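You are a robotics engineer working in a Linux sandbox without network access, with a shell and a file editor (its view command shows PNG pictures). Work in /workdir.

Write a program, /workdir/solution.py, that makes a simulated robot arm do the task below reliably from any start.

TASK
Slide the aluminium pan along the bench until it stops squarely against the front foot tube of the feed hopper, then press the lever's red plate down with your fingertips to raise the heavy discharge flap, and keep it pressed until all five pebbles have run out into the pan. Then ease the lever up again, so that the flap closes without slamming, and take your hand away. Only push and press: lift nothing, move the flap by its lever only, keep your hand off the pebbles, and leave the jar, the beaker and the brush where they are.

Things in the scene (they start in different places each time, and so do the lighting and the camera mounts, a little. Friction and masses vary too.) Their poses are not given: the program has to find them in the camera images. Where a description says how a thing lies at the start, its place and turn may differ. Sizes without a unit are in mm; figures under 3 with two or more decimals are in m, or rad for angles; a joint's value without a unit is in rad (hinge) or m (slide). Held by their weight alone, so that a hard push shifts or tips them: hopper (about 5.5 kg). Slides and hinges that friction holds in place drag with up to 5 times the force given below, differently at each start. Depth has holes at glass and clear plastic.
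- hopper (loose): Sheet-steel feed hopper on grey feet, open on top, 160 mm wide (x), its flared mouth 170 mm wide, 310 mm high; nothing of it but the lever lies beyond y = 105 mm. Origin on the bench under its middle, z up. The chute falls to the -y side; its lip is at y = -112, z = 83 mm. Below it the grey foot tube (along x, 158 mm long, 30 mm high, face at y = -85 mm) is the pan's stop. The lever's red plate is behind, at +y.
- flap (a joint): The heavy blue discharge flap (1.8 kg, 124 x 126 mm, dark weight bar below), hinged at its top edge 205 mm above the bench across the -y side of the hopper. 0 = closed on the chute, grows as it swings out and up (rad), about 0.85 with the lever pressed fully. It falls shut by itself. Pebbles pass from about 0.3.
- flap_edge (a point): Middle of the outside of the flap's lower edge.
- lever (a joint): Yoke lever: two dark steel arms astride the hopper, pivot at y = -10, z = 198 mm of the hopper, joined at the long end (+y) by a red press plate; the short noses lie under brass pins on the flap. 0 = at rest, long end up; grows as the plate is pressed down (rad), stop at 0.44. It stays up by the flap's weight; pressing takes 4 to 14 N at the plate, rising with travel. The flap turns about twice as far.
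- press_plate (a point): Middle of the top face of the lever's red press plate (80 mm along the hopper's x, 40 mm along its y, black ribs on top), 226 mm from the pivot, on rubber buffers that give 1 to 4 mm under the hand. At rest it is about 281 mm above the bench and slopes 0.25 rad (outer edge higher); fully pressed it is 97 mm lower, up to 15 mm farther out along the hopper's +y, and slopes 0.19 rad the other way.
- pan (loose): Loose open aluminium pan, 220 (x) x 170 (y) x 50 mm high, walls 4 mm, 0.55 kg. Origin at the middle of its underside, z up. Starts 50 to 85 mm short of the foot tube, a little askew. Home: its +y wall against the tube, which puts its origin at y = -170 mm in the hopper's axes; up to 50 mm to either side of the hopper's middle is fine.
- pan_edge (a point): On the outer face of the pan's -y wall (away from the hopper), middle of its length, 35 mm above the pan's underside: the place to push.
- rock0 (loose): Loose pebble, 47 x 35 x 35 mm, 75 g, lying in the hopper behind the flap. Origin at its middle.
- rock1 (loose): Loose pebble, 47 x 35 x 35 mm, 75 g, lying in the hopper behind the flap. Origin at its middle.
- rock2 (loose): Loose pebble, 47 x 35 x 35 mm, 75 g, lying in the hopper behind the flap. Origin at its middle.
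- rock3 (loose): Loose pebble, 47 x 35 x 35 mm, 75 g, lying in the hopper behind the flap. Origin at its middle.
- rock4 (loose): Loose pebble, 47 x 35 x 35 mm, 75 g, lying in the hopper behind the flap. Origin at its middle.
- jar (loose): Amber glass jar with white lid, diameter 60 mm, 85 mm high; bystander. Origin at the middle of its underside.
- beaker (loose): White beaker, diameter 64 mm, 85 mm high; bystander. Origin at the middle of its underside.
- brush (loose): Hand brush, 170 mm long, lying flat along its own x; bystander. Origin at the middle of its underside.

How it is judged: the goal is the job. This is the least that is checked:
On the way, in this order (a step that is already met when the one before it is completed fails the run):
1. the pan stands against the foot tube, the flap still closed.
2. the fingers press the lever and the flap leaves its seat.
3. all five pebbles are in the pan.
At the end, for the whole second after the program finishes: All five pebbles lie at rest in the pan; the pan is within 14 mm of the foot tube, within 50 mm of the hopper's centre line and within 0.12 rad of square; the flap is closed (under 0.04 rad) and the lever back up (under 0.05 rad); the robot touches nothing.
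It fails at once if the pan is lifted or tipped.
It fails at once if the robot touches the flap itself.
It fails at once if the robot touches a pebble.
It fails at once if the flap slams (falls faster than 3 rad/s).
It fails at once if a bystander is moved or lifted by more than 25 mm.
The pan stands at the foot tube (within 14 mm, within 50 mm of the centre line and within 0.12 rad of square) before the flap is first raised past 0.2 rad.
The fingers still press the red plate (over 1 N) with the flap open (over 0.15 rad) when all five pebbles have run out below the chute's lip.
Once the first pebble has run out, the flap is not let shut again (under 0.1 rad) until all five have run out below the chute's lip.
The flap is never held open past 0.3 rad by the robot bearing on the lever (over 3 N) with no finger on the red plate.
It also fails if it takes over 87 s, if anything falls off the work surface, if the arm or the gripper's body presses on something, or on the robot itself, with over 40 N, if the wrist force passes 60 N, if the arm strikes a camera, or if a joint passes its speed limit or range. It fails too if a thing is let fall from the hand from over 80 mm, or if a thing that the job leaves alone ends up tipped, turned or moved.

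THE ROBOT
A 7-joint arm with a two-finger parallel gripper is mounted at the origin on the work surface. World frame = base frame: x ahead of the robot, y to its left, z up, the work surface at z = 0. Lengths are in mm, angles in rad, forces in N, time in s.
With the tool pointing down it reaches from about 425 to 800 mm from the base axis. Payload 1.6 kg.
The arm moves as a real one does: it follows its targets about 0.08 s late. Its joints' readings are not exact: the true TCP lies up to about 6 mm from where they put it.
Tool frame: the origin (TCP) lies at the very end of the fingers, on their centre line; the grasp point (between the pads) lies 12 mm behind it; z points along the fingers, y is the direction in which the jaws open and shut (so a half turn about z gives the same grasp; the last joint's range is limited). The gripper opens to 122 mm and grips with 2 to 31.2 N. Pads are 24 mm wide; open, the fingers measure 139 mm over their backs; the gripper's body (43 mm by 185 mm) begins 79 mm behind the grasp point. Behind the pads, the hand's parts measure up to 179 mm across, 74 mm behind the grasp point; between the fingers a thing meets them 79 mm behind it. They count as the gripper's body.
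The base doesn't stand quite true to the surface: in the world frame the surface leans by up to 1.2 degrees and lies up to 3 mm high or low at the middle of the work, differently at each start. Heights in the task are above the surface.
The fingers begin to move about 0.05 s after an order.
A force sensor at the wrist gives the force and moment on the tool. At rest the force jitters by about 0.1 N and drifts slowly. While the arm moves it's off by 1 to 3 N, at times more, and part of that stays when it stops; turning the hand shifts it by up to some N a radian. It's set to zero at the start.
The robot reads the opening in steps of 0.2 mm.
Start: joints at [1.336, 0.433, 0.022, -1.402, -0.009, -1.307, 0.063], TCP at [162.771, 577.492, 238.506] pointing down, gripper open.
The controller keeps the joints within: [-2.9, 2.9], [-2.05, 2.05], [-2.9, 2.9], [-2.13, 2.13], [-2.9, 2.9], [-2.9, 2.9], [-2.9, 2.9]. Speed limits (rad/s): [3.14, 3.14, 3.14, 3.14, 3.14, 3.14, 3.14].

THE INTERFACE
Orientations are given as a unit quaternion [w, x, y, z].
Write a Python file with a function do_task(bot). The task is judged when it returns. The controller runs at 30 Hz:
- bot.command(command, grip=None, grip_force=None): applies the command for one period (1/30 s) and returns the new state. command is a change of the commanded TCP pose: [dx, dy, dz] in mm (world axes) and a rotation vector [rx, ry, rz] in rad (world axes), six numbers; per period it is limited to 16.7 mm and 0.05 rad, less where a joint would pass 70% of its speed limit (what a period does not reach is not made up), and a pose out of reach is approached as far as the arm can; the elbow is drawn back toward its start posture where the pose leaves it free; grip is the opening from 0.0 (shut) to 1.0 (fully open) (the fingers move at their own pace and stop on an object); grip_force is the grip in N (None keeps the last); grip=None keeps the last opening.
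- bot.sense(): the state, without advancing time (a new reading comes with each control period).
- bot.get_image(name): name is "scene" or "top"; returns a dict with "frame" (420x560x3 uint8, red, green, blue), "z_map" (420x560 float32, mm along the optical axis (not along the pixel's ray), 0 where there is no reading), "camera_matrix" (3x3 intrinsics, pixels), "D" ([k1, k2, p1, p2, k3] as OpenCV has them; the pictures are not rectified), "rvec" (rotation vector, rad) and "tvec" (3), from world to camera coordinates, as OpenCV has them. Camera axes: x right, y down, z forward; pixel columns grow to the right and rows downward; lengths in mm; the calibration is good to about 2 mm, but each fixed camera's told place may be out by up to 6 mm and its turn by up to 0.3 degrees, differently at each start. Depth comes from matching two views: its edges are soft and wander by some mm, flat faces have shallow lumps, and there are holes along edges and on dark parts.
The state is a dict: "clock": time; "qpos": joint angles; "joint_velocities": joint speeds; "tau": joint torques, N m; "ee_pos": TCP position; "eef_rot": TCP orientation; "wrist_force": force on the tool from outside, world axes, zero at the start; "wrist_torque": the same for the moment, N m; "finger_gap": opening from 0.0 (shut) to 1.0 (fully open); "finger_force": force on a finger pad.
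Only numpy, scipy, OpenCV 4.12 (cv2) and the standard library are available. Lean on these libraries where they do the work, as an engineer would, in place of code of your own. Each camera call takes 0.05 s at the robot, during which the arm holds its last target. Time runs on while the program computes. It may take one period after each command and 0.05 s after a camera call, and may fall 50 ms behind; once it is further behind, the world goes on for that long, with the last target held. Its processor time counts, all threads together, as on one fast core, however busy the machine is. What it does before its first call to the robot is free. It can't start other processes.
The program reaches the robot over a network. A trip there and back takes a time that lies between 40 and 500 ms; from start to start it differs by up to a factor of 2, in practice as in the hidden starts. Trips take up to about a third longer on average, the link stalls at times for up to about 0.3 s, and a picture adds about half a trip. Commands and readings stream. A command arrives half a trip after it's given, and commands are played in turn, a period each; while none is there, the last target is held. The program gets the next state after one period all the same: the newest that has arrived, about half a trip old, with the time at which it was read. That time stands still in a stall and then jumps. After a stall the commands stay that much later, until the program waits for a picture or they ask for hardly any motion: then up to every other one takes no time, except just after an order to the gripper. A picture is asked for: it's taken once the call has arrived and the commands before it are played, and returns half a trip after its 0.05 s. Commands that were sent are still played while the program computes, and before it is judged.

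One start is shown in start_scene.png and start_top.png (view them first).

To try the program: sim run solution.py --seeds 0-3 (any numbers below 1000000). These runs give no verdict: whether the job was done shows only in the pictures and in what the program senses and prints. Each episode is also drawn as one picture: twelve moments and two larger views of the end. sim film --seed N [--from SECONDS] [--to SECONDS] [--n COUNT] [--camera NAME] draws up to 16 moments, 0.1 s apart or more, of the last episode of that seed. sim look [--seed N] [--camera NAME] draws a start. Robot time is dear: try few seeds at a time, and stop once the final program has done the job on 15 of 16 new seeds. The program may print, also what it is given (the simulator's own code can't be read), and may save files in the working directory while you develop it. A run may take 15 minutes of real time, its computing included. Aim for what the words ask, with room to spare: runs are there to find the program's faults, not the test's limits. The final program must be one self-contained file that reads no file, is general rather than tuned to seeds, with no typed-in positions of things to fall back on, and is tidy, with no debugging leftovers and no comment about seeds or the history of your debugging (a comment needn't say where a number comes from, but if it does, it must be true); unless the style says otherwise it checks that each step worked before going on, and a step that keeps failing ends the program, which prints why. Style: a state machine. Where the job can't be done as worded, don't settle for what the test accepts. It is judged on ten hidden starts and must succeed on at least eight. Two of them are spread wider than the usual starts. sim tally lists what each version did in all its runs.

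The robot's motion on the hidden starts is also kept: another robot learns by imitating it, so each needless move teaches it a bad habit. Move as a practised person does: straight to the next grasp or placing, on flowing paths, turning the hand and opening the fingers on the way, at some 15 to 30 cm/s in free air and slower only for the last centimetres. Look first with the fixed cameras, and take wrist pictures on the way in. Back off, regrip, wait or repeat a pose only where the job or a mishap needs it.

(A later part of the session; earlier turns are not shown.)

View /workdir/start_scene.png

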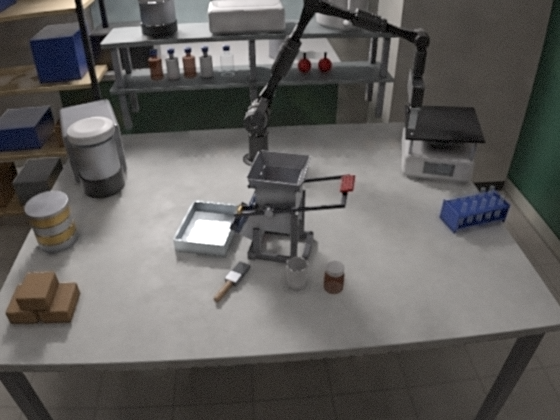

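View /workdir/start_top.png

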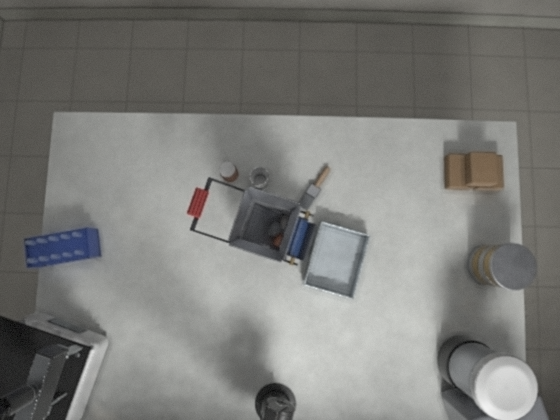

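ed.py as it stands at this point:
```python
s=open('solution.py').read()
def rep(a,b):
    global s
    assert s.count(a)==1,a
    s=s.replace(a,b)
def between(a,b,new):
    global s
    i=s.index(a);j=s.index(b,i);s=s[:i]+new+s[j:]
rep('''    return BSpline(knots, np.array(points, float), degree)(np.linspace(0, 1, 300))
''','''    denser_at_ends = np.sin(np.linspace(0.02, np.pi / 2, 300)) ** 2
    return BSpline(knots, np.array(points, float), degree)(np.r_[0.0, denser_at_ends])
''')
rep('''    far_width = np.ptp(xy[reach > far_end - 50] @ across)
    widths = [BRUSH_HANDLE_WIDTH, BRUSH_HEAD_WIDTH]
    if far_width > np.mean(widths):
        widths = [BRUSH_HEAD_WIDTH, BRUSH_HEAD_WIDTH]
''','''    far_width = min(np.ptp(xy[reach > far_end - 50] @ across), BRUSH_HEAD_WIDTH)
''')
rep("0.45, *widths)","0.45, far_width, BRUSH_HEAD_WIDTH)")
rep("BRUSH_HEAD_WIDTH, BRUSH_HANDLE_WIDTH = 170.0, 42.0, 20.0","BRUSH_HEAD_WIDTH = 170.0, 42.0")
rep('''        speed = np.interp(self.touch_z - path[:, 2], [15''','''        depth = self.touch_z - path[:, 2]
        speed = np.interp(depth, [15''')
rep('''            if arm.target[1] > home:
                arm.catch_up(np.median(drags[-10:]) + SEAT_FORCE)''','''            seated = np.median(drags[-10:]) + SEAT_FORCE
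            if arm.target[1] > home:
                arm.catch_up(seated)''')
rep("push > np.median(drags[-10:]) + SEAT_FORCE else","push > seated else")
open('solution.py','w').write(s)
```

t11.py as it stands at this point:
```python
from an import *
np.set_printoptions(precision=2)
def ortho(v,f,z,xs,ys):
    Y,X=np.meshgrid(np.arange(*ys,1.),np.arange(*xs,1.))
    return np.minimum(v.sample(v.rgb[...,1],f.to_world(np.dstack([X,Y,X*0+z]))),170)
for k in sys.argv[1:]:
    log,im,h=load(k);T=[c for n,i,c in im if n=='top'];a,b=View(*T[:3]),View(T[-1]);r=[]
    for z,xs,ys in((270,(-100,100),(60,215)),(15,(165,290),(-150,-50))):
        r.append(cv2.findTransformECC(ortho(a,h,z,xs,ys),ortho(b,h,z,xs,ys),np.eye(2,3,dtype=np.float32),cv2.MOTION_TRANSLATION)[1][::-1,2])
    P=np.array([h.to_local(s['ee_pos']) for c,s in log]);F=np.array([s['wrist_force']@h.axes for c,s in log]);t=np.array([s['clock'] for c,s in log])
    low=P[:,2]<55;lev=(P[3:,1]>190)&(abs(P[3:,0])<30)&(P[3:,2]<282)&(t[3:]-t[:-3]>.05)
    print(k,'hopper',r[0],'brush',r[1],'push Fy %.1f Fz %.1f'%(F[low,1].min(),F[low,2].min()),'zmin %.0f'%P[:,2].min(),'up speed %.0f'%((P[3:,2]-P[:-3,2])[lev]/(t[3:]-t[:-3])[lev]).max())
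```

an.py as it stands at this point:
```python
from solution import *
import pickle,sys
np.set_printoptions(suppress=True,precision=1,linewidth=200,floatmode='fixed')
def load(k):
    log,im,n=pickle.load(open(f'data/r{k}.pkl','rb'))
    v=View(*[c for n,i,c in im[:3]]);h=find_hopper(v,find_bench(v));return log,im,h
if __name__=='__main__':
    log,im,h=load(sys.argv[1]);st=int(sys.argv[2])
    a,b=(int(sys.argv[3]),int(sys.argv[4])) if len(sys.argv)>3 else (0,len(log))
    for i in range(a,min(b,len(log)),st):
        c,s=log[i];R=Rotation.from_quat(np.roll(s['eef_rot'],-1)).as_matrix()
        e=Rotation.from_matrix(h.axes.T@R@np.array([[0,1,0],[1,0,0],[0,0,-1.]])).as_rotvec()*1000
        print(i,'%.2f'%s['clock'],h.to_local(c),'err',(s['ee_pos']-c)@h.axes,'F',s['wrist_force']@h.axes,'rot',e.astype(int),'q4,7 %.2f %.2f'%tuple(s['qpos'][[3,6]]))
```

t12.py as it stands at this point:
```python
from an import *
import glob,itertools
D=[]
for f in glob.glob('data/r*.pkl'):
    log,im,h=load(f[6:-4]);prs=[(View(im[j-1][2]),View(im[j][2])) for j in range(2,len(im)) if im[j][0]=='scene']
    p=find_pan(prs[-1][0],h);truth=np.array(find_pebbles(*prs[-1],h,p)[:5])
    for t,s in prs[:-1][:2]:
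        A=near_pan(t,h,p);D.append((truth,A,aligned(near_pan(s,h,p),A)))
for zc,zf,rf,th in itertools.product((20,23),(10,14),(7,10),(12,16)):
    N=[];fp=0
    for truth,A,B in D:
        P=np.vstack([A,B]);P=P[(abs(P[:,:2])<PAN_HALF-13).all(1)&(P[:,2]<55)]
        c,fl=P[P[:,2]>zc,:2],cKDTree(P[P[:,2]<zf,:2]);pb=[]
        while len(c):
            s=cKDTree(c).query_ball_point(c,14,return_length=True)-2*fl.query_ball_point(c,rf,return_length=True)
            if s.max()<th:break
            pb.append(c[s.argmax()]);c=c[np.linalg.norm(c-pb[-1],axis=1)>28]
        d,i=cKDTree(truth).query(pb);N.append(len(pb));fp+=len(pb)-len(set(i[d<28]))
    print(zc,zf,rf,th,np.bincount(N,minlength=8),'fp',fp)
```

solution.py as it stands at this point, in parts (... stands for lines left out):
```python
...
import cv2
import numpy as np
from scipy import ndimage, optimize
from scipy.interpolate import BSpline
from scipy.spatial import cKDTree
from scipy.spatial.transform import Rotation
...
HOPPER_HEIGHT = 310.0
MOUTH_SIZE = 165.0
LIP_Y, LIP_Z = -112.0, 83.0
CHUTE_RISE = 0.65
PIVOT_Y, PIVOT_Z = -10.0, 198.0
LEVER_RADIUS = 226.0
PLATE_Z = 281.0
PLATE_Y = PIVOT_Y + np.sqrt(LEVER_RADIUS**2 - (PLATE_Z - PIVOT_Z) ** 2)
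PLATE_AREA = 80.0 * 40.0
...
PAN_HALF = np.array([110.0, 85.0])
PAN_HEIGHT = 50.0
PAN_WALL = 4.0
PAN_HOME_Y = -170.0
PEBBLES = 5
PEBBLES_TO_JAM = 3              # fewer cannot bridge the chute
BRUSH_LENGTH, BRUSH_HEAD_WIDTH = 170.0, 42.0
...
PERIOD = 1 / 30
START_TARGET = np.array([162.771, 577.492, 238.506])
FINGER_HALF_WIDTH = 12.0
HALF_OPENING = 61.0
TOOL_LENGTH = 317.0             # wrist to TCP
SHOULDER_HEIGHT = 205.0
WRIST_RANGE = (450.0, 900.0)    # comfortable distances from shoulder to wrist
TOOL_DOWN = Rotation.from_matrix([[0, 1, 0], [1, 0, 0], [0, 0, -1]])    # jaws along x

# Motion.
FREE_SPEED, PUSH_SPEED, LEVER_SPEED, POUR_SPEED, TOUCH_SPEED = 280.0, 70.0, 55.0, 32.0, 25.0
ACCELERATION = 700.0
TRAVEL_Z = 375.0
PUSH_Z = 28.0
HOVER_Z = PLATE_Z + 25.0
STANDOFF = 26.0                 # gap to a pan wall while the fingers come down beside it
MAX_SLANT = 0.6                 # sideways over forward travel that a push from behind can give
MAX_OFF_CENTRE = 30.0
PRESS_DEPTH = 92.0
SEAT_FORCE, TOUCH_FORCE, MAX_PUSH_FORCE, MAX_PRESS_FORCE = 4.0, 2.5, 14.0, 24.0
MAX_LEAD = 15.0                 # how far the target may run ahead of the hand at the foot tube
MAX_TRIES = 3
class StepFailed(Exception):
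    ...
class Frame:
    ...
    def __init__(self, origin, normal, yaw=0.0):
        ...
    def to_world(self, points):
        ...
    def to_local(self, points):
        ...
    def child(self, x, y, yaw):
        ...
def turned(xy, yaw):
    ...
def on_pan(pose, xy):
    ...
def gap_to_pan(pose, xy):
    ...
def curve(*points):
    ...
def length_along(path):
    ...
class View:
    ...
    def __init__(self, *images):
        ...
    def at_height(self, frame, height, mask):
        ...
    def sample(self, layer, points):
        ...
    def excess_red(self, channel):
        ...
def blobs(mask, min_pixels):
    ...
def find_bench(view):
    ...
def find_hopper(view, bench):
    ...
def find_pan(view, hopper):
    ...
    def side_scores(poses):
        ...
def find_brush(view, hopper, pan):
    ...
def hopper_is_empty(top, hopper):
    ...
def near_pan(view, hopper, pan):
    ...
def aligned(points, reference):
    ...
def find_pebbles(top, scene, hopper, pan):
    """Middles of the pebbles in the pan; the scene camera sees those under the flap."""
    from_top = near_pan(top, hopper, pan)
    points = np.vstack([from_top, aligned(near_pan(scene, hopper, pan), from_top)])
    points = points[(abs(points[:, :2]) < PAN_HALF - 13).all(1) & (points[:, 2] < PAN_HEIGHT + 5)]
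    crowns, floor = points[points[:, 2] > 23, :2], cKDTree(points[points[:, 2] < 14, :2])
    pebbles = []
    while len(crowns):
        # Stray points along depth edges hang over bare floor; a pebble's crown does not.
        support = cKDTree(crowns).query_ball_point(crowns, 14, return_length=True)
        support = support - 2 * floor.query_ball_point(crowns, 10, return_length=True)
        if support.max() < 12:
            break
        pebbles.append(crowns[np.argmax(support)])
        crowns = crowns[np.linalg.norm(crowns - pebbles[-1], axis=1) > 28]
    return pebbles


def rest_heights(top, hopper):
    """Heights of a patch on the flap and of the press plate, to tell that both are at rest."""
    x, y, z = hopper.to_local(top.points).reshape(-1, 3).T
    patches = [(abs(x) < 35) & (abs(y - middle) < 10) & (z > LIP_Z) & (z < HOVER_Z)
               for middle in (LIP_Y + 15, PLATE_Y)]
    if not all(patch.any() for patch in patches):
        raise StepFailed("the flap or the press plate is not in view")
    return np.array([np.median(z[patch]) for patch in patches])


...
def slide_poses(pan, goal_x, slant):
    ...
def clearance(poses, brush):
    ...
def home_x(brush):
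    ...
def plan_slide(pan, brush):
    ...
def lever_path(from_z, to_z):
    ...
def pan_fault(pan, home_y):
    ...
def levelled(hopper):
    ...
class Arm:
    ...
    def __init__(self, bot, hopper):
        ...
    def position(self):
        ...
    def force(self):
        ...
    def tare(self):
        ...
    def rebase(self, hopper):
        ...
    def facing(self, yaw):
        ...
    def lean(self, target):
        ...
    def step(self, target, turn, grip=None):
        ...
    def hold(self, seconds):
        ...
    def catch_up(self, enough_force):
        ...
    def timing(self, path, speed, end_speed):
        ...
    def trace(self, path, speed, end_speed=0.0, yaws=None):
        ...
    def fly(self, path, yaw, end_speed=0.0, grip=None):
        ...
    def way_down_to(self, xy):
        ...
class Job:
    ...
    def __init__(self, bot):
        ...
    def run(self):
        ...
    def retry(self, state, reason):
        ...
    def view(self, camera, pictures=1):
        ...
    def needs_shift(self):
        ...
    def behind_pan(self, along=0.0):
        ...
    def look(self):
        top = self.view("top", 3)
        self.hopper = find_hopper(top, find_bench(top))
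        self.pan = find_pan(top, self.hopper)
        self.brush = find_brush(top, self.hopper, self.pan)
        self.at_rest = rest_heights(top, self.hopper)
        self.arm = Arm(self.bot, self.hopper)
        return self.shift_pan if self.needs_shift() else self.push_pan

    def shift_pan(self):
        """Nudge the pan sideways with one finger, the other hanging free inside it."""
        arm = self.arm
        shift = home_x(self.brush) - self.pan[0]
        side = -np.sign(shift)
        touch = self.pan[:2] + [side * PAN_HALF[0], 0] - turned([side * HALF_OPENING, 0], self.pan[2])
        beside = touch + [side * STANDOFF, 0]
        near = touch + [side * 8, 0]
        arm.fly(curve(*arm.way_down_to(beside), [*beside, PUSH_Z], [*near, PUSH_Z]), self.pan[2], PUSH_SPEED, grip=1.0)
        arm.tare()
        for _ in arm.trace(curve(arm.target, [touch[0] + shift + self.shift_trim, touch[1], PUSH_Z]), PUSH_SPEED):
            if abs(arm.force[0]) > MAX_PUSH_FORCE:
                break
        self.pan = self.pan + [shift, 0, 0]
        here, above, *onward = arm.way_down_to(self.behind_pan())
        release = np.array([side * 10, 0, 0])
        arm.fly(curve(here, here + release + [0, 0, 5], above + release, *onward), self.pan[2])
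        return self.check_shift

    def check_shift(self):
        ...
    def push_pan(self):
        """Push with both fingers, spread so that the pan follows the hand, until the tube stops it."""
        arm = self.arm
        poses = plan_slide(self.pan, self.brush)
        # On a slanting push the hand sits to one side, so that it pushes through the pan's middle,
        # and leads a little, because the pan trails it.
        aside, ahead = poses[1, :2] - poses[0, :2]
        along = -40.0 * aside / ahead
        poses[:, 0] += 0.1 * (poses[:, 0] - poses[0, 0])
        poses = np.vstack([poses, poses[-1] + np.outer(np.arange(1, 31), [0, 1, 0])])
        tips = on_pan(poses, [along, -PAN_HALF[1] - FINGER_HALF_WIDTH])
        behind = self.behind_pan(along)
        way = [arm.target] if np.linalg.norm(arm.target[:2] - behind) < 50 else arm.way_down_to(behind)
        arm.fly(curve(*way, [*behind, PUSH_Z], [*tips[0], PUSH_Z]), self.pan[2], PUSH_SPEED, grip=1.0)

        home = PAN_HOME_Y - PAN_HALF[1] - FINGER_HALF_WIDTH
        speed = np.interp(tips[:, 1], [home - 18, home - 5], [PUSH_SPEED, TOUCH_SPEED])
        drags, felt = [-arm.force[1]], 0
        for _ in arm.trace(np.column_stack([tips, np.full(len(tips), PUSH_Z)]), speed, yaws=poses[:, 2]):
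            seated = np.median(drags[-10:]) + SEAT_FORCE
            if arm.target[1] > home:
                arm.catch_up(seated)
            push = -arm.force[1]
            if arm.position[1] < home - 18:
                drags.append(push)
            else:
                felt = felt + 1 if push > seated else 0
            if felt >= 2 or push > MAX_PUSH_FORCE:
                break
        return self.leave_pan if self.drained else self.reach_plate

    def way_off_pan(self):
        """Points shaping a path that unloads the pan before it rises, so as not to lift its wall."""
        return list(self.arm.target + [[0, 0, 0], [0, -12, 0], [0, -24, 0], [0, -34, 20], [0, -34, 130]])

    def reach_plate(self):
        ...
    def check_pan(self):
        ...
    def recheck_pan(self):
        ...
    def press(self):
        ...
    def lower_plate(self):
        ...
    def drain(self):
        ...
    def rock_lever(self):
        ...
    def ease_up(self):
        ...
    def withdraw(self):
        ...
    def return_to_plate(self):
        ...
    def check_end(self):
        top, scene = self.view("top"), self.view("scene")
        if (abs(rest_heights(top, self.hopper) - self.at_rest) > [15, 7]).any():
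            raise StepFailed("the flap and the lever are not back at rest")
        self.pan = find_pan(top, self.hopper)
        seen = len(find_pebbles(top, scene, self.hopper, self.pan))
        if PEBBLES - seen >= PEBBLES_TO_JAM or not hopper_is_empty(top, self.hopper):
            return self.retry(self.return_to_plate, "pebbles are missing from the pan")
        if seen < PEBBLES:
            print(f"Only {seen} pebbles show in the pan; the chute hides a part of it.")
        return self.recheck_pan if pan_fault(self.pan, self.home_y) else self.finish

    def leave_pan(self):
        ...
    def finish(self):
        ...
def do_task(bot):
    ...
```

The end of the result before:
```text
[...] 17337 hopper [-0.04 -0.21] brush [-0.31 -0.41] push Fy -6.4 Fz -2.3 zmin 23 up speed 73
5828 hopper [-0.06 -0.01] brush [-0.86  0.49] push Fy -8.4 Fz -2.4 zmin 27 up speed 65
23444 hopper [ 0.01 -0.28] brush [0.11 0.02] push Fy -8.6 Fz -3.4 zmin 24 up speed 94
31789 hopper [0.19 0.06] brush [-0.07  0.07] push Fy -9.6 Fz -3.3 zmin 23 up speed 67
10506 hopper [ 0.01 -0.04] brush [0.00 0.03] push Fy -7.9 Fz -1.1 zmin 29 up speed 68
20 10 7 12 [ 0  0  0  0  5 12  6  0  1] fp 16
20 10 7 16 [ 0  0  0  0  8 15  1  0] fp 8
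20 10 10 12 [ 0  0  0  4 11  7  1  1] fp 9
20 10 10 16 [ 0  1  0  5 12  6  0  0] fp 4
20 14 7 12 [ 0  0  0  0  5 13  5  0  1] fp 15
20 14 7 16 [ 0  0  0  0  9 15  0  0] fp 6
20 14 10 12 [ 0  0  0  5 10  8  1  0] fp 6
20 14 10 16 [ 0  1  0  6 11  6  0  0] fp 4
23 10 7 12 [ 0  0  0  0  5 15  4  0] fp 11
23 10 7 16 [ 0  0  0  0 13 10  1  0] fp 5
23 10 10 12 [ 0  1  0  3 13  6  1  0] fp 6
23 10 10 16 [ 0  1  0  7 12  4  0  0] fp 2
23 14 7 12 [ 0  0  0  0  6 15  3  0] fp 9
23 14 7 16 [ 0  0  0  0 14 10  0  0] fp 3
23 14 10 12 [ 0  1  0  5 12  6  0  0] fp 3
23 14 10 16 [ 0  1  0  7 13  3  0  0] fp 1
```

```bash
cd /workdir; cat edlib.py > ed.py; cat >> ed.py <<'E'
rep("floor.query_ball_point(crowns, 10,","floor.query_ball_point(crowns, 7,")
rep("support.max() < 12","support.max() < 16")
rep('''        drags, felt = [-arm''','''        # The arm rides up a little under load; sinking meanwhile keeps the pan flat on the bench.
        heights = PUSH_Z - np.interp(tips[:, 1], [home - 10, home + 30], [0, 8])
        drags, felt = [-arm''')
rep("np.full(len(tips), PUSH_Z)","heights")
rep("[0, -12, 0], [0, -24, 0], [0, -34, 20], [0, -34, 130]","[0, -14, -1], [0, -30, -1], [0, -38, 18], [0, -38, 130]")
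rep("PUSH_Z = 28.0","PUSH_Z = 30.0")
open('solution.py','w').write(s)
E
python3 ed.py; cat solution.py harness.py > dev.py; sim run dev.py --seeds 105,106 | grep -v -e drawn -e ease_up; python3 t11.py 23444 31789; python3 an.py 23444 2 188 224; python3 an.py 31789 2 276 312
```

```text
seed 105: ran (19.19 s, 0.22 s of it while the program computed)
  peaks (forces smoothed over 0.04 s; joint_speed as a share of its limit): {'wrist_N': 9.86, 'joint_speed': 0.27}
  printed:
      look         t=0.5 i=0 pos [-458.  512.  229.] F [ 0.   0.1 -0. ] pan [  -6. -249.    0.] ('goal', np.float64(-22.0))
      push_pan     t=7.4 i=208 pos [ -15. -274.   30.] F [ 3.  -6.6  1.4] pan [  -6. -249.    0.] 
      check_pan    t=10.8 i=310 pos [ -1. 200. 321.] F [ 0.4 -0.8 -1.1] pan [ -16.15 -170.91   -0.03] 
      press        t=13.7 i=391 pos [  0. 215. 209.] F [-2.3 -1.8  9.9] pan [ -16.15 -170.91   -0.03] 281
          pebbles 5
      drain        t=14.2 i=406 pos [  0. 215. 191.] F [-1.9 -1.2  9.1] pan [ -16.15 -170.91   -0.03] 
          pebbles 5
      check_end    t=17.5 i=492 pos [ -1. 237. 362.] F [ 1.  -0.1  1.2] pan [ -16.6  -171.12   -0.02] 
    Done: the pan is at the foot tube, the hopper is bare and the flap is closed.
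    log 23444
seed 106: ran (22.79 s, 0.29 s of it while the program computed)
  peaks (forces smoothed over 0.04 s; joint_speed as a share of its limit): {'wrist_N': 13.18, 'joint_speed': 0.31}
  printed:
      look         t=0.5 i=0 pos [-391.  540.  231.] F [ 0.  -0.   0.1] pan [  23.89 -249.64   -0.08] ('goal', np.float64(-24.0))
      shift_pan    t=7.8 i=217 pos [ -32. -373.   90.] F [ 1.2 -1.9  1.4] pan [ -24.   -249.64   -0.08] 
      check_shift  t=7.8 i=217 pos [ -32. -373.   90.] F [ 1.2 -1.9  1.4] pan [ -24.72 -248.5    -0.08] ('goal', np.float64(-24.0))
      push_pan     t=10.8 i=294 pos [ -25. -260.   26.] F [ 3.8 -7.5  1.5] pan [ -24.72 -248.5    -0.08] 
      check_pan    t=14.2 i=396 pos [ -1. 201. 323.] F [ 2.2 -1.3  1.4] pan [ -21.33 -169.68   -0.01] 
      press        t=17.2 i=481 pos [  1. 217. 194.] F [-3.1 -0.3 12.8] pan [ -21.33 -169.68   -0.01] 274
          pebbles 5
      drain        t=17.7 i=496 pos [  1. 217. 188.] F [-2.9 -0.7 12.3] pan [ -21.33 -169.68   -0.01] 
          pebbles 4
    Only 4 pebbles show in the pan; the chute hides a part of it.
      check_end    t=20.9 i=582 pos [  2. 216. 340.] F [-1.1 -1.8 -0.6] pan [ -22.72 -172.25   -0.05] 
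    Done: the pan is at the foot tube, the hopper is bare and the flap is closed.
    log 31789
2 run
23444 hopper [ 0.01 -0.28] brush [-0.00  0.01] push Fy -8.5 Fz -1.5 zmin 26 up speed 94
31789 hopper [0.12 0.02] brush [-0.11  0.06] push Fy -9.5 Fz -2.1 zmin 25 up speed 68
188 6.76 [ -14.3 -276.3   29.8] err [ 2.5 -9.3  0.3] F [ 0.6 -0.7 -0.5] rot [ 7 -6 -7] q4,7 -1.50 -1.92
190 6.83 [ -14.6 -274.0   29.4] err [ 1.8 -7.2  0.8] F [ 0.1 -1.7 -0.3] rot [ 8 -6 -6] q4,7 -1.51 -1.91
192 6.88 [ -14.6 -272.1   29.0] err [ 1.1 -6.0  1.2] F [ 0.3 -0.6 -1.0] rot [ 8 -6 -5] q4,7 -1.51 -1.91
194 6.95 [ -14.6 -270.4   28.7] err [ 0.6 -5.1  1.5] F [ 0.4 -1.2 -0.1] rot [ 7 -7 -4] q4,7 -1.52 -1.91
196 7.02 [ -14.6 -268.7   28.3] err [ 0.3 -5.2  1.8] F [ 0.2 -0.7  0.4] rot [ 6 -7 -4] q4,7 -1.52 -1.90
198 7.08 [ -14.6 -267.1   28.0] err [ 0.4 -6.7  2.1] F [-0.0 -1.6  0.6] rot [ 2 -7 -4] q4,7 -1.52 -1.90
200 7.15 [ -14.6 -265.5   27.7] err [ 0.4 -8.2  2.4] F [ 0.9 -3.1  0.8] rot [ 0 -8 -3] q4,7 -1.53 -1.89
202 7.22 [ -14.6 -263.8   27.4] err [ 0.4 -9.8  2.7] F [ 1.5 -3.7  0.9] rot [-1 -9 -2] q4,7 -1.53 -1.89
204 7.28 [ -14.6 -262.2   27.0] err [  0.3 -11.5   3.0] F [ 2.4 -4.2  0.7] rot [ -3 -10  -3] q4,7 -1.53 -1.89
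206 7.36 [ -14.6 -260.6   26.7] err [ -0.0 -13.2   3.4] F [ 2.8 -6.1  1.3] rot [ -4 -10  -4] q4,7 -1.53 -1.89
208 7.42 [ -14.6 -261.0   26.5] err [ -0.1 -12.8   3.6] F [ 3.3 -7.3  1.3] rot [ -7 -11  -4] q4,7 -1.53 -1.89
210 7.49 [ -14.6 -265.7   26.2] err [-0.1 -8.1  3.9] F [ 3.6 -7.9  1.4] rot [ -8 -12  -4] q4,7 -1.53 -1.88
212 7.56 [ -14.6 -273.6   26.0] err [-0.3 -0.2  4.1] F [ 3.5 -8.5  1.6] rot [-10 -12  -5] q4,7 -1.54 -1.88
214 7.62 [ -14.6 -282.9   27.0] err [-0.3  9.1  3.1] F [ 3.1 -8.0  2.2] rot [ -9 -12  -5] q4,7 -1.54 -1.88
216 7.68 [ -14.6 -288.9   30.1] err [-0.3 15.1 -0.1] F [ 2.1 -4.0  2.5] rot [ -3 -12  -5] q4,7 -1.53 -1.88
218 7.75 [ -14.6 -292.6   35.5] err [-0.1 18.8 -5.8] F [ 0.5 -2.1 -0.0] rot [  5 -10  -4] q4,7 -1.53 -1.89
220 7.83 [ -14.6 -294.9   44.8] err [ -1.3  19.8 -14.4] F [-0.5  1.7 -1.4] rot [18 -6 -3] q4,7 -1.52 -1.90
222 7.88 [ -14.6 -296.3   57.4] err [ -2.6  16.2 -24.3] F [ 0.5  1.6 -0.4] rot [18 -1  0] q4,7 -1.52 -1.91
276 10.20 [ -24.3 -263.0   27.2] err [-0.0 -5.2  1.4] F [ 0.2 -1.0  1.4] rot [ 1 -7  1] q4,7 -1.76 -1.98
278 10.27 [ -24.3 -261.4   26.9] err [-0.2 -4.7  1.1] F [-0.1 -1.1  1.8] rot [ 2 -6  3] q4,7 -1.76 -1.97
280 10.33 [ -24.3 -259.7   26.5] err [-0.3 -4.2  0.9] F [-0.3 -1.4  1.4] rot [ 3 -6  3] q4,7 -1.77 -1.97
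282 10.40 [ -24.3 -258.1   26.2] err [-0.3 -4.0  0.7] F [ 0.2 -1.6  1.6] rot [ 3 -6  3] q4,7 -1.77 -1.97
284 10.47 [ -24.3 -256.5   25.9] err [-0.2 -4.0  0.7] F [-0.4 -1.4  1.7] rot [ 3 -6  3] q4,7 -1.77 -1.97
286 10.53 [ -24.3 -254.9   25.6] err [-0.1 -4.8  0.9] F [ 0.4 -2.6  1.4] rot [ 1 -6  4] q4,7 -1.77 -1.96
288 10.60 [ -24.3 -253.2   25.2] err [-0.0 -6.4  1.2] F [ 1.2 -3.4  0.9] rot [ 0 -7  5] q4,7 -1.77 -1.96
290 10.67 [ -24.3 -251.6   24.9] err [-0.1 -8.1  1.5] F [ 2.2 -4.1  0.5] rot [-1 -8  4] q4,7 -1.77 -1.96
292 10.73 [ -24.3 -250.0   24.6] err [-0.7 -9.8  1.8] F [ 2.5 -5.9  0.4] rot [-3 -8  2] q4,7 -1.78 -1.96
294 10.80 [ -24.3 -250.4   24.3] err [-0.7 -9.4  2.1] F [ 2.3 -7.9  0.5] rot [-5 -9  2] q4,7 -1.78 -1.96
296 10.86 [ -24.3 -255.1   24.0] err [-0.7 -4.7  2.4] F [ 2.5 -9.3  1.0] rot [ -7 -10   2] q4,7 -1.78 -1.96
298 10.93 [ -24.3 -262.9   23.8] err [-0.7  3.2  2.5] F [ 2.4 -8.7  1.1] rot [ -6 -10   2] q4,7 -1.78 -1.96
300 10.99 [ -24.3 -272.2   24.8] err [-0.7 12.4  1.5] F [ 2.5 -5.4  0.8] rot [ -3 -11   2] q4,7 -1.78 -1.96
302 11.07 [ -24.3 -278.2   27.9] err [-0.9 18.4 -1.5] F [-0.4 -2.2 -0.2] rot [ 5 -8  1] q4,7 -1.77 -1.97
304 11.13 [ -24.3 -281.9   33.3] err [-1.1 21.2 -6.7] F [-0.3  0.9  0.2] rot [16 -5  4] q4,7 -1.77 -1.98
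306 11.20 [ -24.3 -284.3   42.4] err [ -0.3  19.3 -13.2] F [-0.1  0.3  0.2] rot [16 -3 11] q4,7 -1.76 -1.99
308 11.27 [ -24.3 -285.6   54.9] err [  2.0  14.5 -22.1] F [1.4 1.0 0.2] rot [12 -6 13] q4,7 -1.75 -2.00
310 11.33 [ -24.3 -286.3   70.5] err [  0.5   9.9 -32.7] F [ 0.7 -0.9 -1.6] rot [13 -1  8] q4,7 -1.74 -2.00
```

```bash
cd /workdir; cat > ends.py <<'E'
import cv2,glob,sys,numpy as np
o=[]
for s in range(int(sys.argv[1]),int(sys.argv[2])+1):
    f=cv2.imread(sorted(glob.glob(f'pics/film_*_{s}.png'))[-1])
    r=cv2.resize(np.hstack([f[825:1015,220:440],f[835:1025,770:1050]]),None,fx=2,fy=2,interpolation=2)
    r=cv2.convertScaleAbs(r,alpha=1.2);cv2.putText(r,str(s),(5,20),0,.7,(0,255,255),2);o.append(r)
cv2.imwrite('a.png',np.vstack([np.hstack(o[i:i+2]) for i in range(0,len(o),2)]))
E
sim run solution.py --seeds 200-207 | grep -v -e drawn -e printed; python3 ends.py 200 207
```

View /workdir/a.png

```text
seed 200: ran (21.56 s, 0.22 s of it while the program computed)
  peaks (forces smoothed over 0.04 s; joint_speed as a share of its limit): {'wrist_N': 10.62, 'joint_speed': 0.33}
    Only 4 pebbles show in the pan; the chute hides a part of it.
    Done: the pan is at the foot tube, the hopper is bare and the flap is closed.
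seed 201: ran (22.11 s, 0.3 s of it while the program computed)
  peaks (forces smoothed over 0.04 s; joint_speed as a share of its limit): {'wrist_N': 12.91, 'joint_speed': 0.25}
    Done: the pan is at the foot tube, the hopper is bare and the flap is closed.
seed 202: ran (19.25 s, 0.23 s of it while the program computed)
  peaks (forces smoothed over 0.04 s; joint_speed as a share of its limit): {'wrist_N': 9.8, 'joint_speed': 0.27}
    Only 4 pebbles show in the pan; the chute hides a part of it.
    Done: the pan is at the foot tube, the hopper is bare and the flap is closed.
seed 203: ran (18.94 s, 0.22 s of it while the program computed)
  peaks (forces smoothed over 0.04 s; joint_speed as a share of its limit): {'wrist_N': 11.66, 'joint_speed': 0.27}
    Done: the pan is at the foot tube, the hopper is bare and the flap is closed.
seed 204: ran (19.62 s, 0.21 s of it while the program computed)
  peaks (forces smoothed over 0.04 s; joint_speed as a share of its limit): {'wrist_N': 14.37, 'joint_speed': 0.37}
    Done: the pan is at the foot tube, the hopper is bare and the flap is closed.
seed 205: ran (27.59 s, 0.19 s of it while the program computed)
  peaks (forces smoothed over 0.04 s; joint_speed as a share of its limit): {'wrist_N': 11.16, 'joint_speed': 0.26}
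    Trying again (check_end): the flap and the lever are not back at rest
    Trying again (check_end): the flap and the lever are not back at rest
    Trying again (push_pan): the pan is 10 mm from the tube, -20 mm aside and -0.04 rad askew
    Done: the pan is at the foot tube, the hopper is bare and the flap is closed.
seed 206: ran (19.89 s, 0.21 s of it while the program computed)
  peaks (forces smoothed over 0.04 s; joint_speed as a share of its limit): {'wrist_N': 14.17, 'joint_speed': 0.25}
    Only 4 pebbles show in the pan; the chute hides a part of it.
    Done: the pan is at the foot tube, the hopper is bare and the flap is closed.
seed 207: ran (21.32 s, 0.15 s of it while the program computed)
  peaks (forces smoothed over 0.04 s; joint_speed as a share of its limit): {'wrist_N': 12.16, 'joint_speed': 0.23}
    Only 4 pebbles show in the pan; the chute hides a part of it.
    Done: the pan is at the foot tube, the hopper is bare and the flap is closed.
8 run
```

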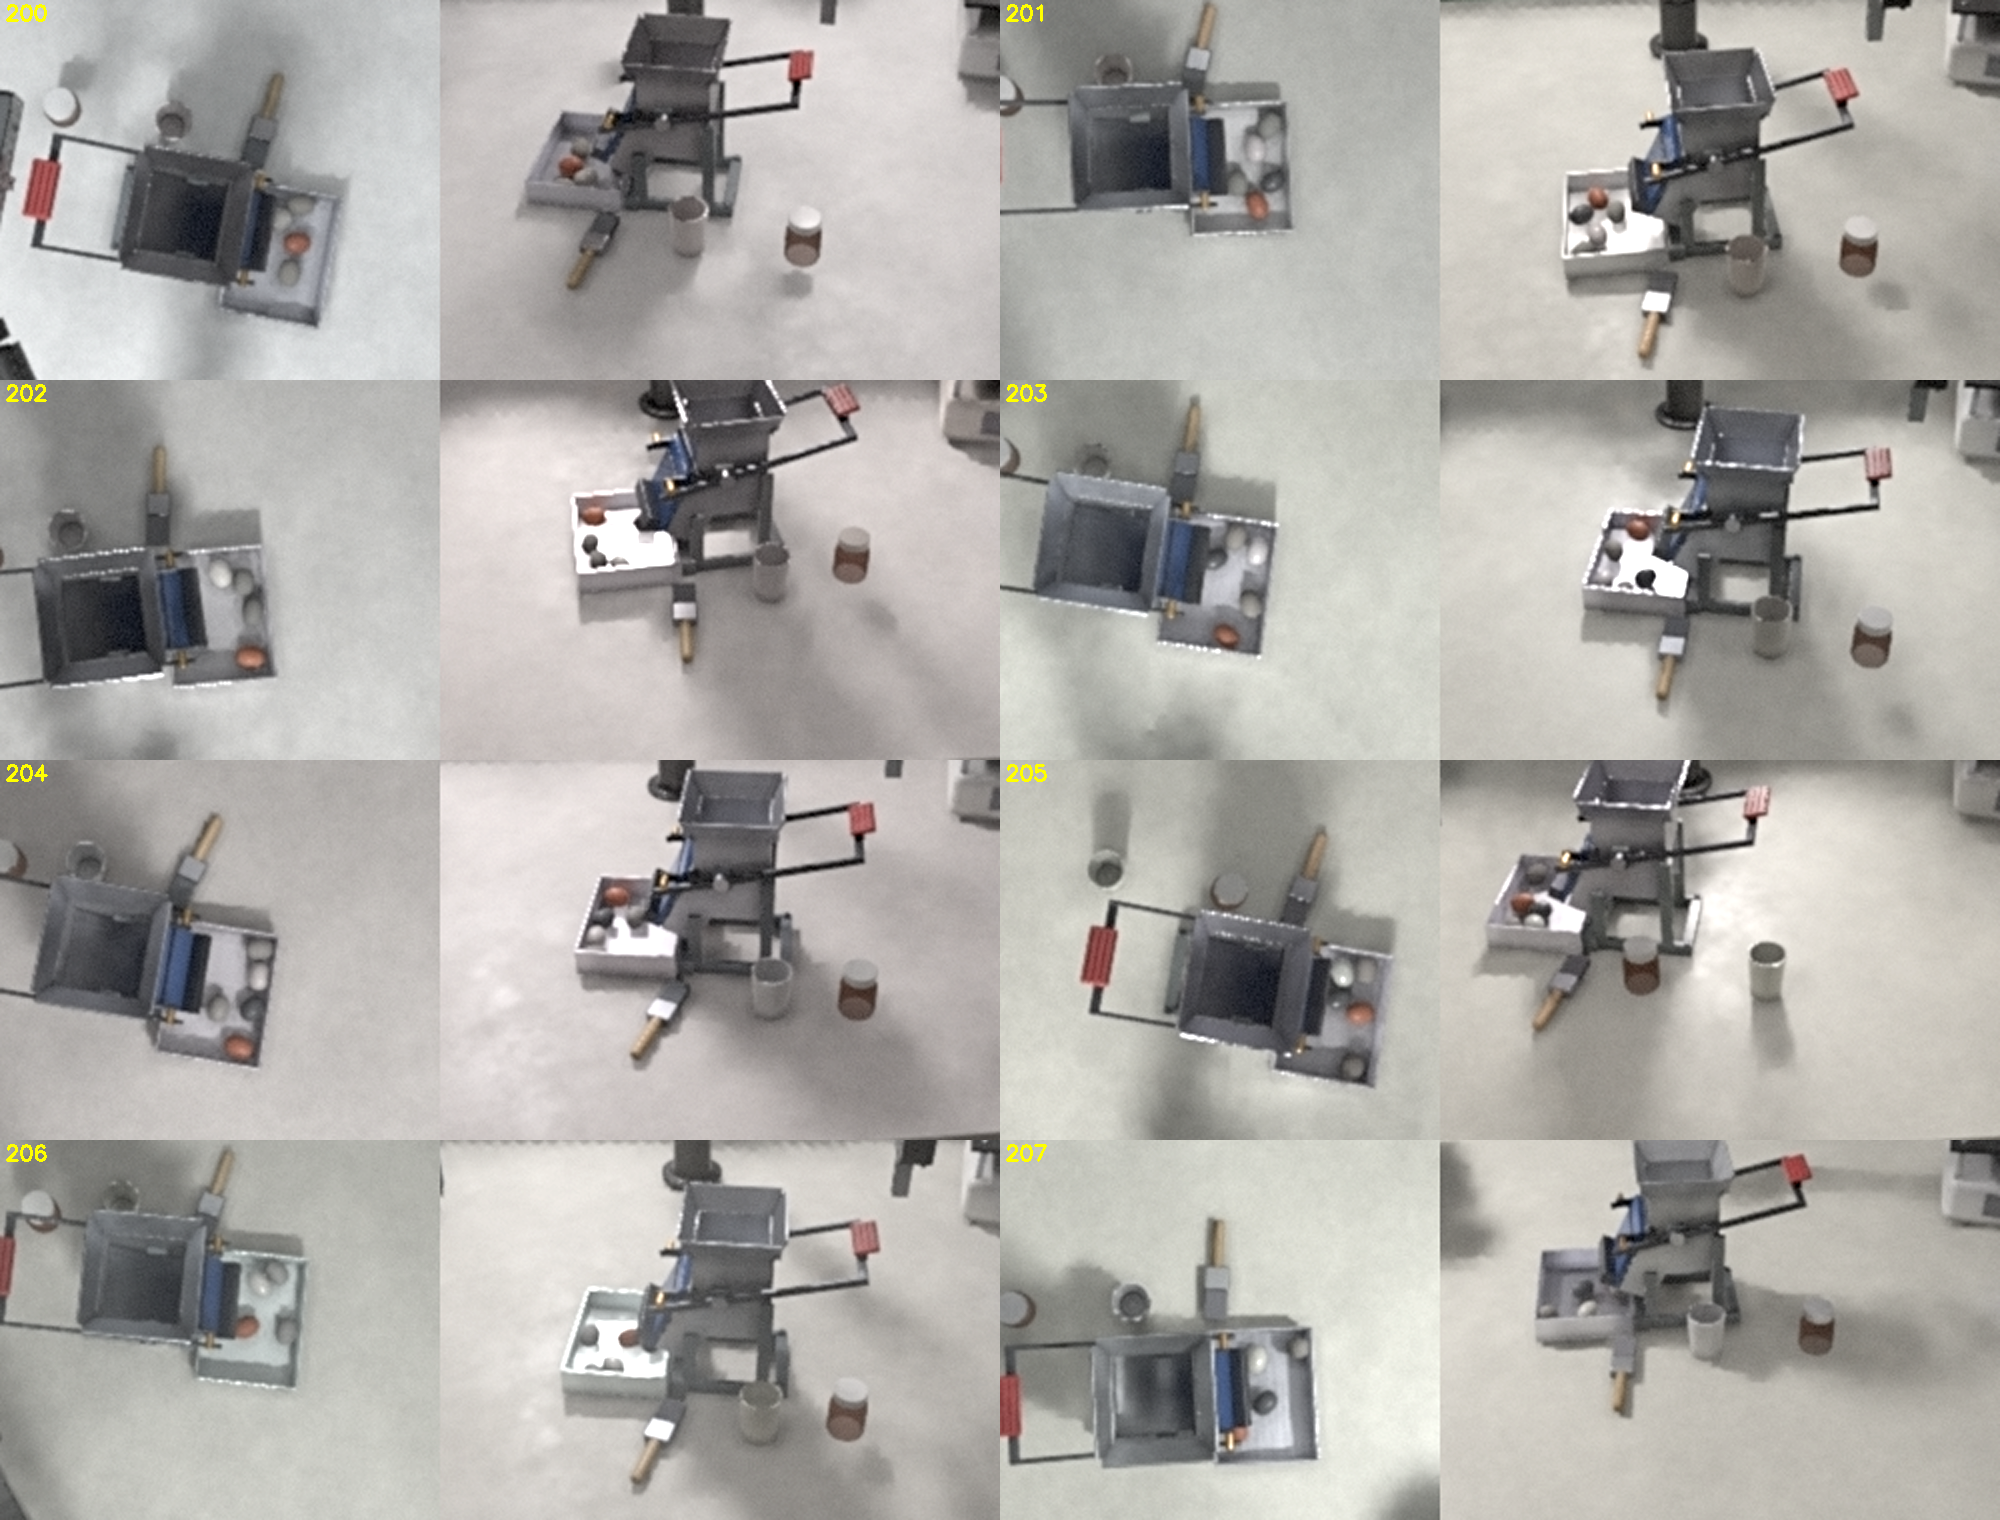

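```bash
cd /workdir; sim film --seed 200 --from 14.9 --to 16.4 --n 16 --camera scene; sim film --seed 206 --from 13.0 --to 14.5 --n 16 --camera scene; sim film --seed 207 --from 14.7 --to 16.2 --n 16 --camera scene
sim film --seed 200 --from 17.0 --to 17.1 --n 1 --camera scene; sim film --seed 206 --from 15.2 --to 15.3 --n 1 --camera scene; sim film --seed 207 --from 16.8 --to 16.9 --n 1 --camera scene;  sim film --seed 202 --from 14.6 --to 14.7 --n 1 --camera scene
python3 - <<'E'
import cv2,glob,numpy as np
rows=[]
for s,x0,y0 in ((200,100,100),(206,108,110),(207,103,100)):
    fs=sorted(glob.glob(f'pics/part_*_{s}.png'));print([cv2.imread(f).shape for f in fs]);f=cv2.imread(fs[0])
    c=[cv2.resize(f[y*225+y0:y*225+y0+42,x*300+x0:x*300+x0+42],None,fx=6,fy=6,interpolation=2) for y in range(4) for x in range(4)]
    rows+=[np.hstack(c[:8]),np.hstack(c[8:])]
cv2.imwrite('a.png',cv2.convertScaleAbs(np.vstack(rows),alpha=1.3))
E
cat solution.py harness.py > dev.py; sim run dev.py --seeds 205 | grep -v drawn
```

View /workdir/a.png

```text
picture: /workdir/pics/part_2_200.png
picture: /workdir/pics/part_3_206.png
picture: /workdir/pics/part_4_207.png
picture: /workdir/pics/part_5_200.png
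picture: /workdir/pics/part_6_206.png
picture: /workdir/pics/part_7_207.png
picture: /workdir/pics/part_8_202.png
[(900, 1200, 3), (450, 1200, 3)]
[(900, 1200, 3), (450, 1200, 3)]
[(900, 1200, 3), (450, 1200, 3)]
seed 205: ran (27.64 s, 0.24 s of it while the program computed)
  peaks (forces smoothed over 0.04 s; joint_speed as a share of its limit): {'wrist_N': 11.16, 'joint_speed': 0.26}
  printed:
      look         t=0.6 i=0 pos [-465.  593.  238.] F [ 0.1 -0.   0. ] pan [  -5.29 -252.39   -0.1 ] ('goal', np.float64(-24.0))
      push_pan     t=8.2 i=230 pos [ -15. -269.   29.] F [ 2.1 -5.9  1.2] pan [  -5.29 -252.39   -0.1 ] 
      check_pan    t=11.6 i=332 pos [ -2. 196. 342.] F [-0.5  1.  -1.4] pan [ -22.   -169.01    0.  ] 
      press        t=14.7 i=414 pos [  1. 216. 196.] F [-3.5 -1.5  8.7] pan [ -22.   -169.01    0.  ] 280
          pebbles 5
      drain        t=15.2 i=429 pos [  0. 216. 190.] F [-2.9 -1.   9.1] pan [ -22.   -169.01    0.  ] 
      ease_up      t=17.8 i=493 pos [ -2. 199. 282.] F [ 0.3  0.6 -0.2] pan [ -22.   -169.01    0.  ] 
    Trying again (check_end): the flap and the lever are not back at rest
    Trying again (check_end): the flap and the lever are not back at rest
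          pebbles 5
      check_end    t=18.5 i=515 pos [ -2. 231. 353.] F [0.2 0.2 0.5] pan [ -18.92 -178.75   -0.05] 
    Trying again (push_pan): the pan is 10 mm from the tube, -20 mm aside and -0.04 rad askew
      recheck_pan  t=18.5 i=515 pos [ -2. 231. 353.] F [0.2 0.2 0.5] pan [ -19.66 -179.4    -0.04] 
      push_pan     t=24.4 i=647 pos [  -2. -269.   26.] F [ 2.5 -5.1 -4. ] pan [ -19.66 -179.4    -0.04] 
      recheck_pan  t=25.6 i=683 pos [   0. -361.  118.] F [-0.  -1.3 -1. ] pan [ -22. -169.   -0.] 
    Done: the pan is at the foot tube, the hopper is bare and the flap is closed.
    log 34877
1 run
```

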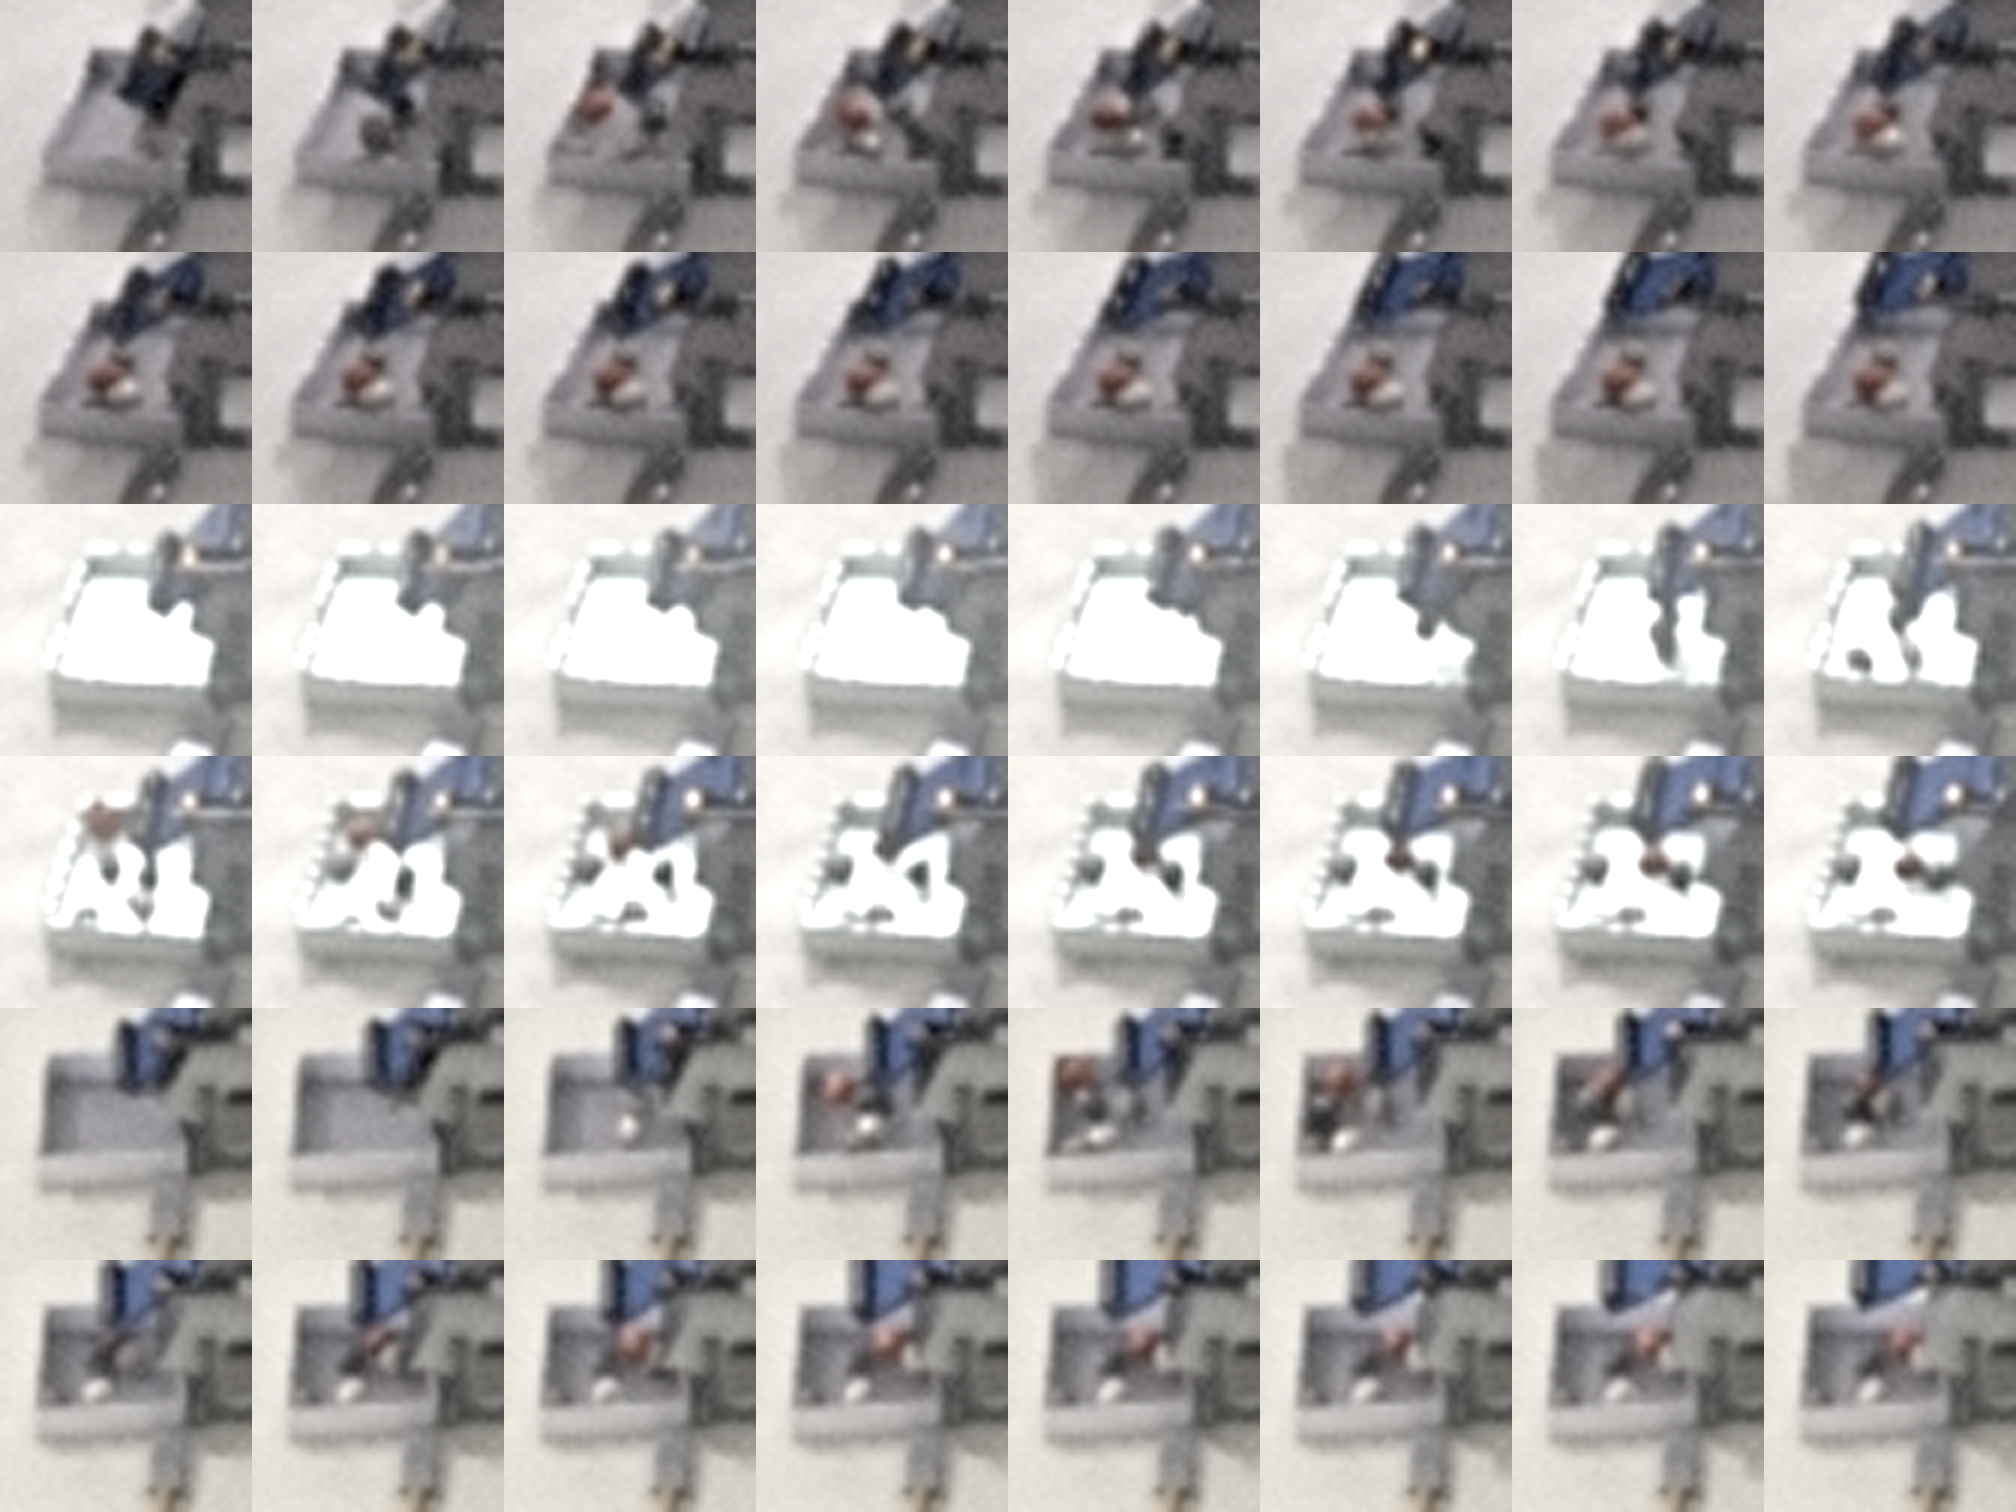

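```bash
cd /workdir; cat edlib.py > ed.py; cat >> ed.py <<'E'
between("def rest_heights","\n\n# -----",'''def rest_marks(top, hopper):
    """How far out the flap reaches and how high the plate stands, to tell that both are at rest."""
    points = hopper.to_local(top.points)
    _, y, z = points[abs(points[..., 0]) < 35].T
    flap = y[(abs(y - PAN_HOME_Y) < PAN_HALF[1]) & (z > LIP_Z + 15) & (z < PIVOT_Z)]
    plate = z[(abs(y - PLATE_Y) < 10) & (z > LIP_Z) & (z < HOVER_Z)]
    if not (len(flap) and len(plate)):
        raise StepFailed("the flap or the press plate is not in view")
    return np.array([np.percentile(flap, 3), np.median(plate)])
''')
s=s.replace("rest_heights","rest_marks")
rep("> [15, 7]).any()","> [9, 7]).any()")
rep('''        arm = self.arm
        poses = plan_slide(self.pan, self.brush)
''','''        arm = self.arm
        poses = slide_poses(self.pan, self.pan[0], 0.0) if self.drained else plan_slide(self.pan, self.brush)
''')
open('solution.py','w').write(s)
E
python3 ed.py; python3 - <<'E'
from an import *
import glob
for f in glob.glob('data/r*.pkl'):
    log,im,h=load(f[6:-4]);a=rest_marks(View(*[c for n,i,c in im[:3]]),h)
    j=max(j for j in range(len(im)) if im[j][0]=='scene');print(f,a,rest_marks(View(im[j-1][2]),h)-a)
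E
```

```text
data/r26131.pkl [-140.7  277.1] [-0.2 -0.1]
data/r5937.pkl [-138.5  278.0] [-0.2  0.1]
data/r23444.pkl [-141.1  277.9] [-0.1  0.6]
data/r10506.pkl [-146.0  280.8] [0.7 0.2]
data/r12760.pkl [-145.7  281.7] [1.9 1.3]
data/r2726.pkl [-142.1  279.0] [1.1 0.6]
data/r9299.pkl [-138.7  277.6] [-0.4 -0.1]
data/r10561.pkl [-142.6  279.9] [0.1 0.1]
data/r27140.pkl [-141.4  280.7] [ 3.5 -1.3]
data/r34877.pkl [-142.6  280.2] [-0.1 -0.6]
data/r2057.pkl [-141.6  280.4] [0.3 0.5]
data/r13259.pkl [-141.3  279.3] [-1.8 -1.3]
data/r12210.pkl [-140.8  278.7] [ 0.7 -0.1]
data/r31789.pkl [-139.5  279.0] [-0.1 -1.7]
data/r17337.pkl [-138.7  277.7] [-0.9  0.7]
data/r18354.pkl [-143.0  279.3] [ 0.6 -0.1]
data/r5828.pkl [-138.6  279.7] [-0.2  0.1]
data/r11366.pkl [-141.5  278.8] [-0.5 -1.1]
```

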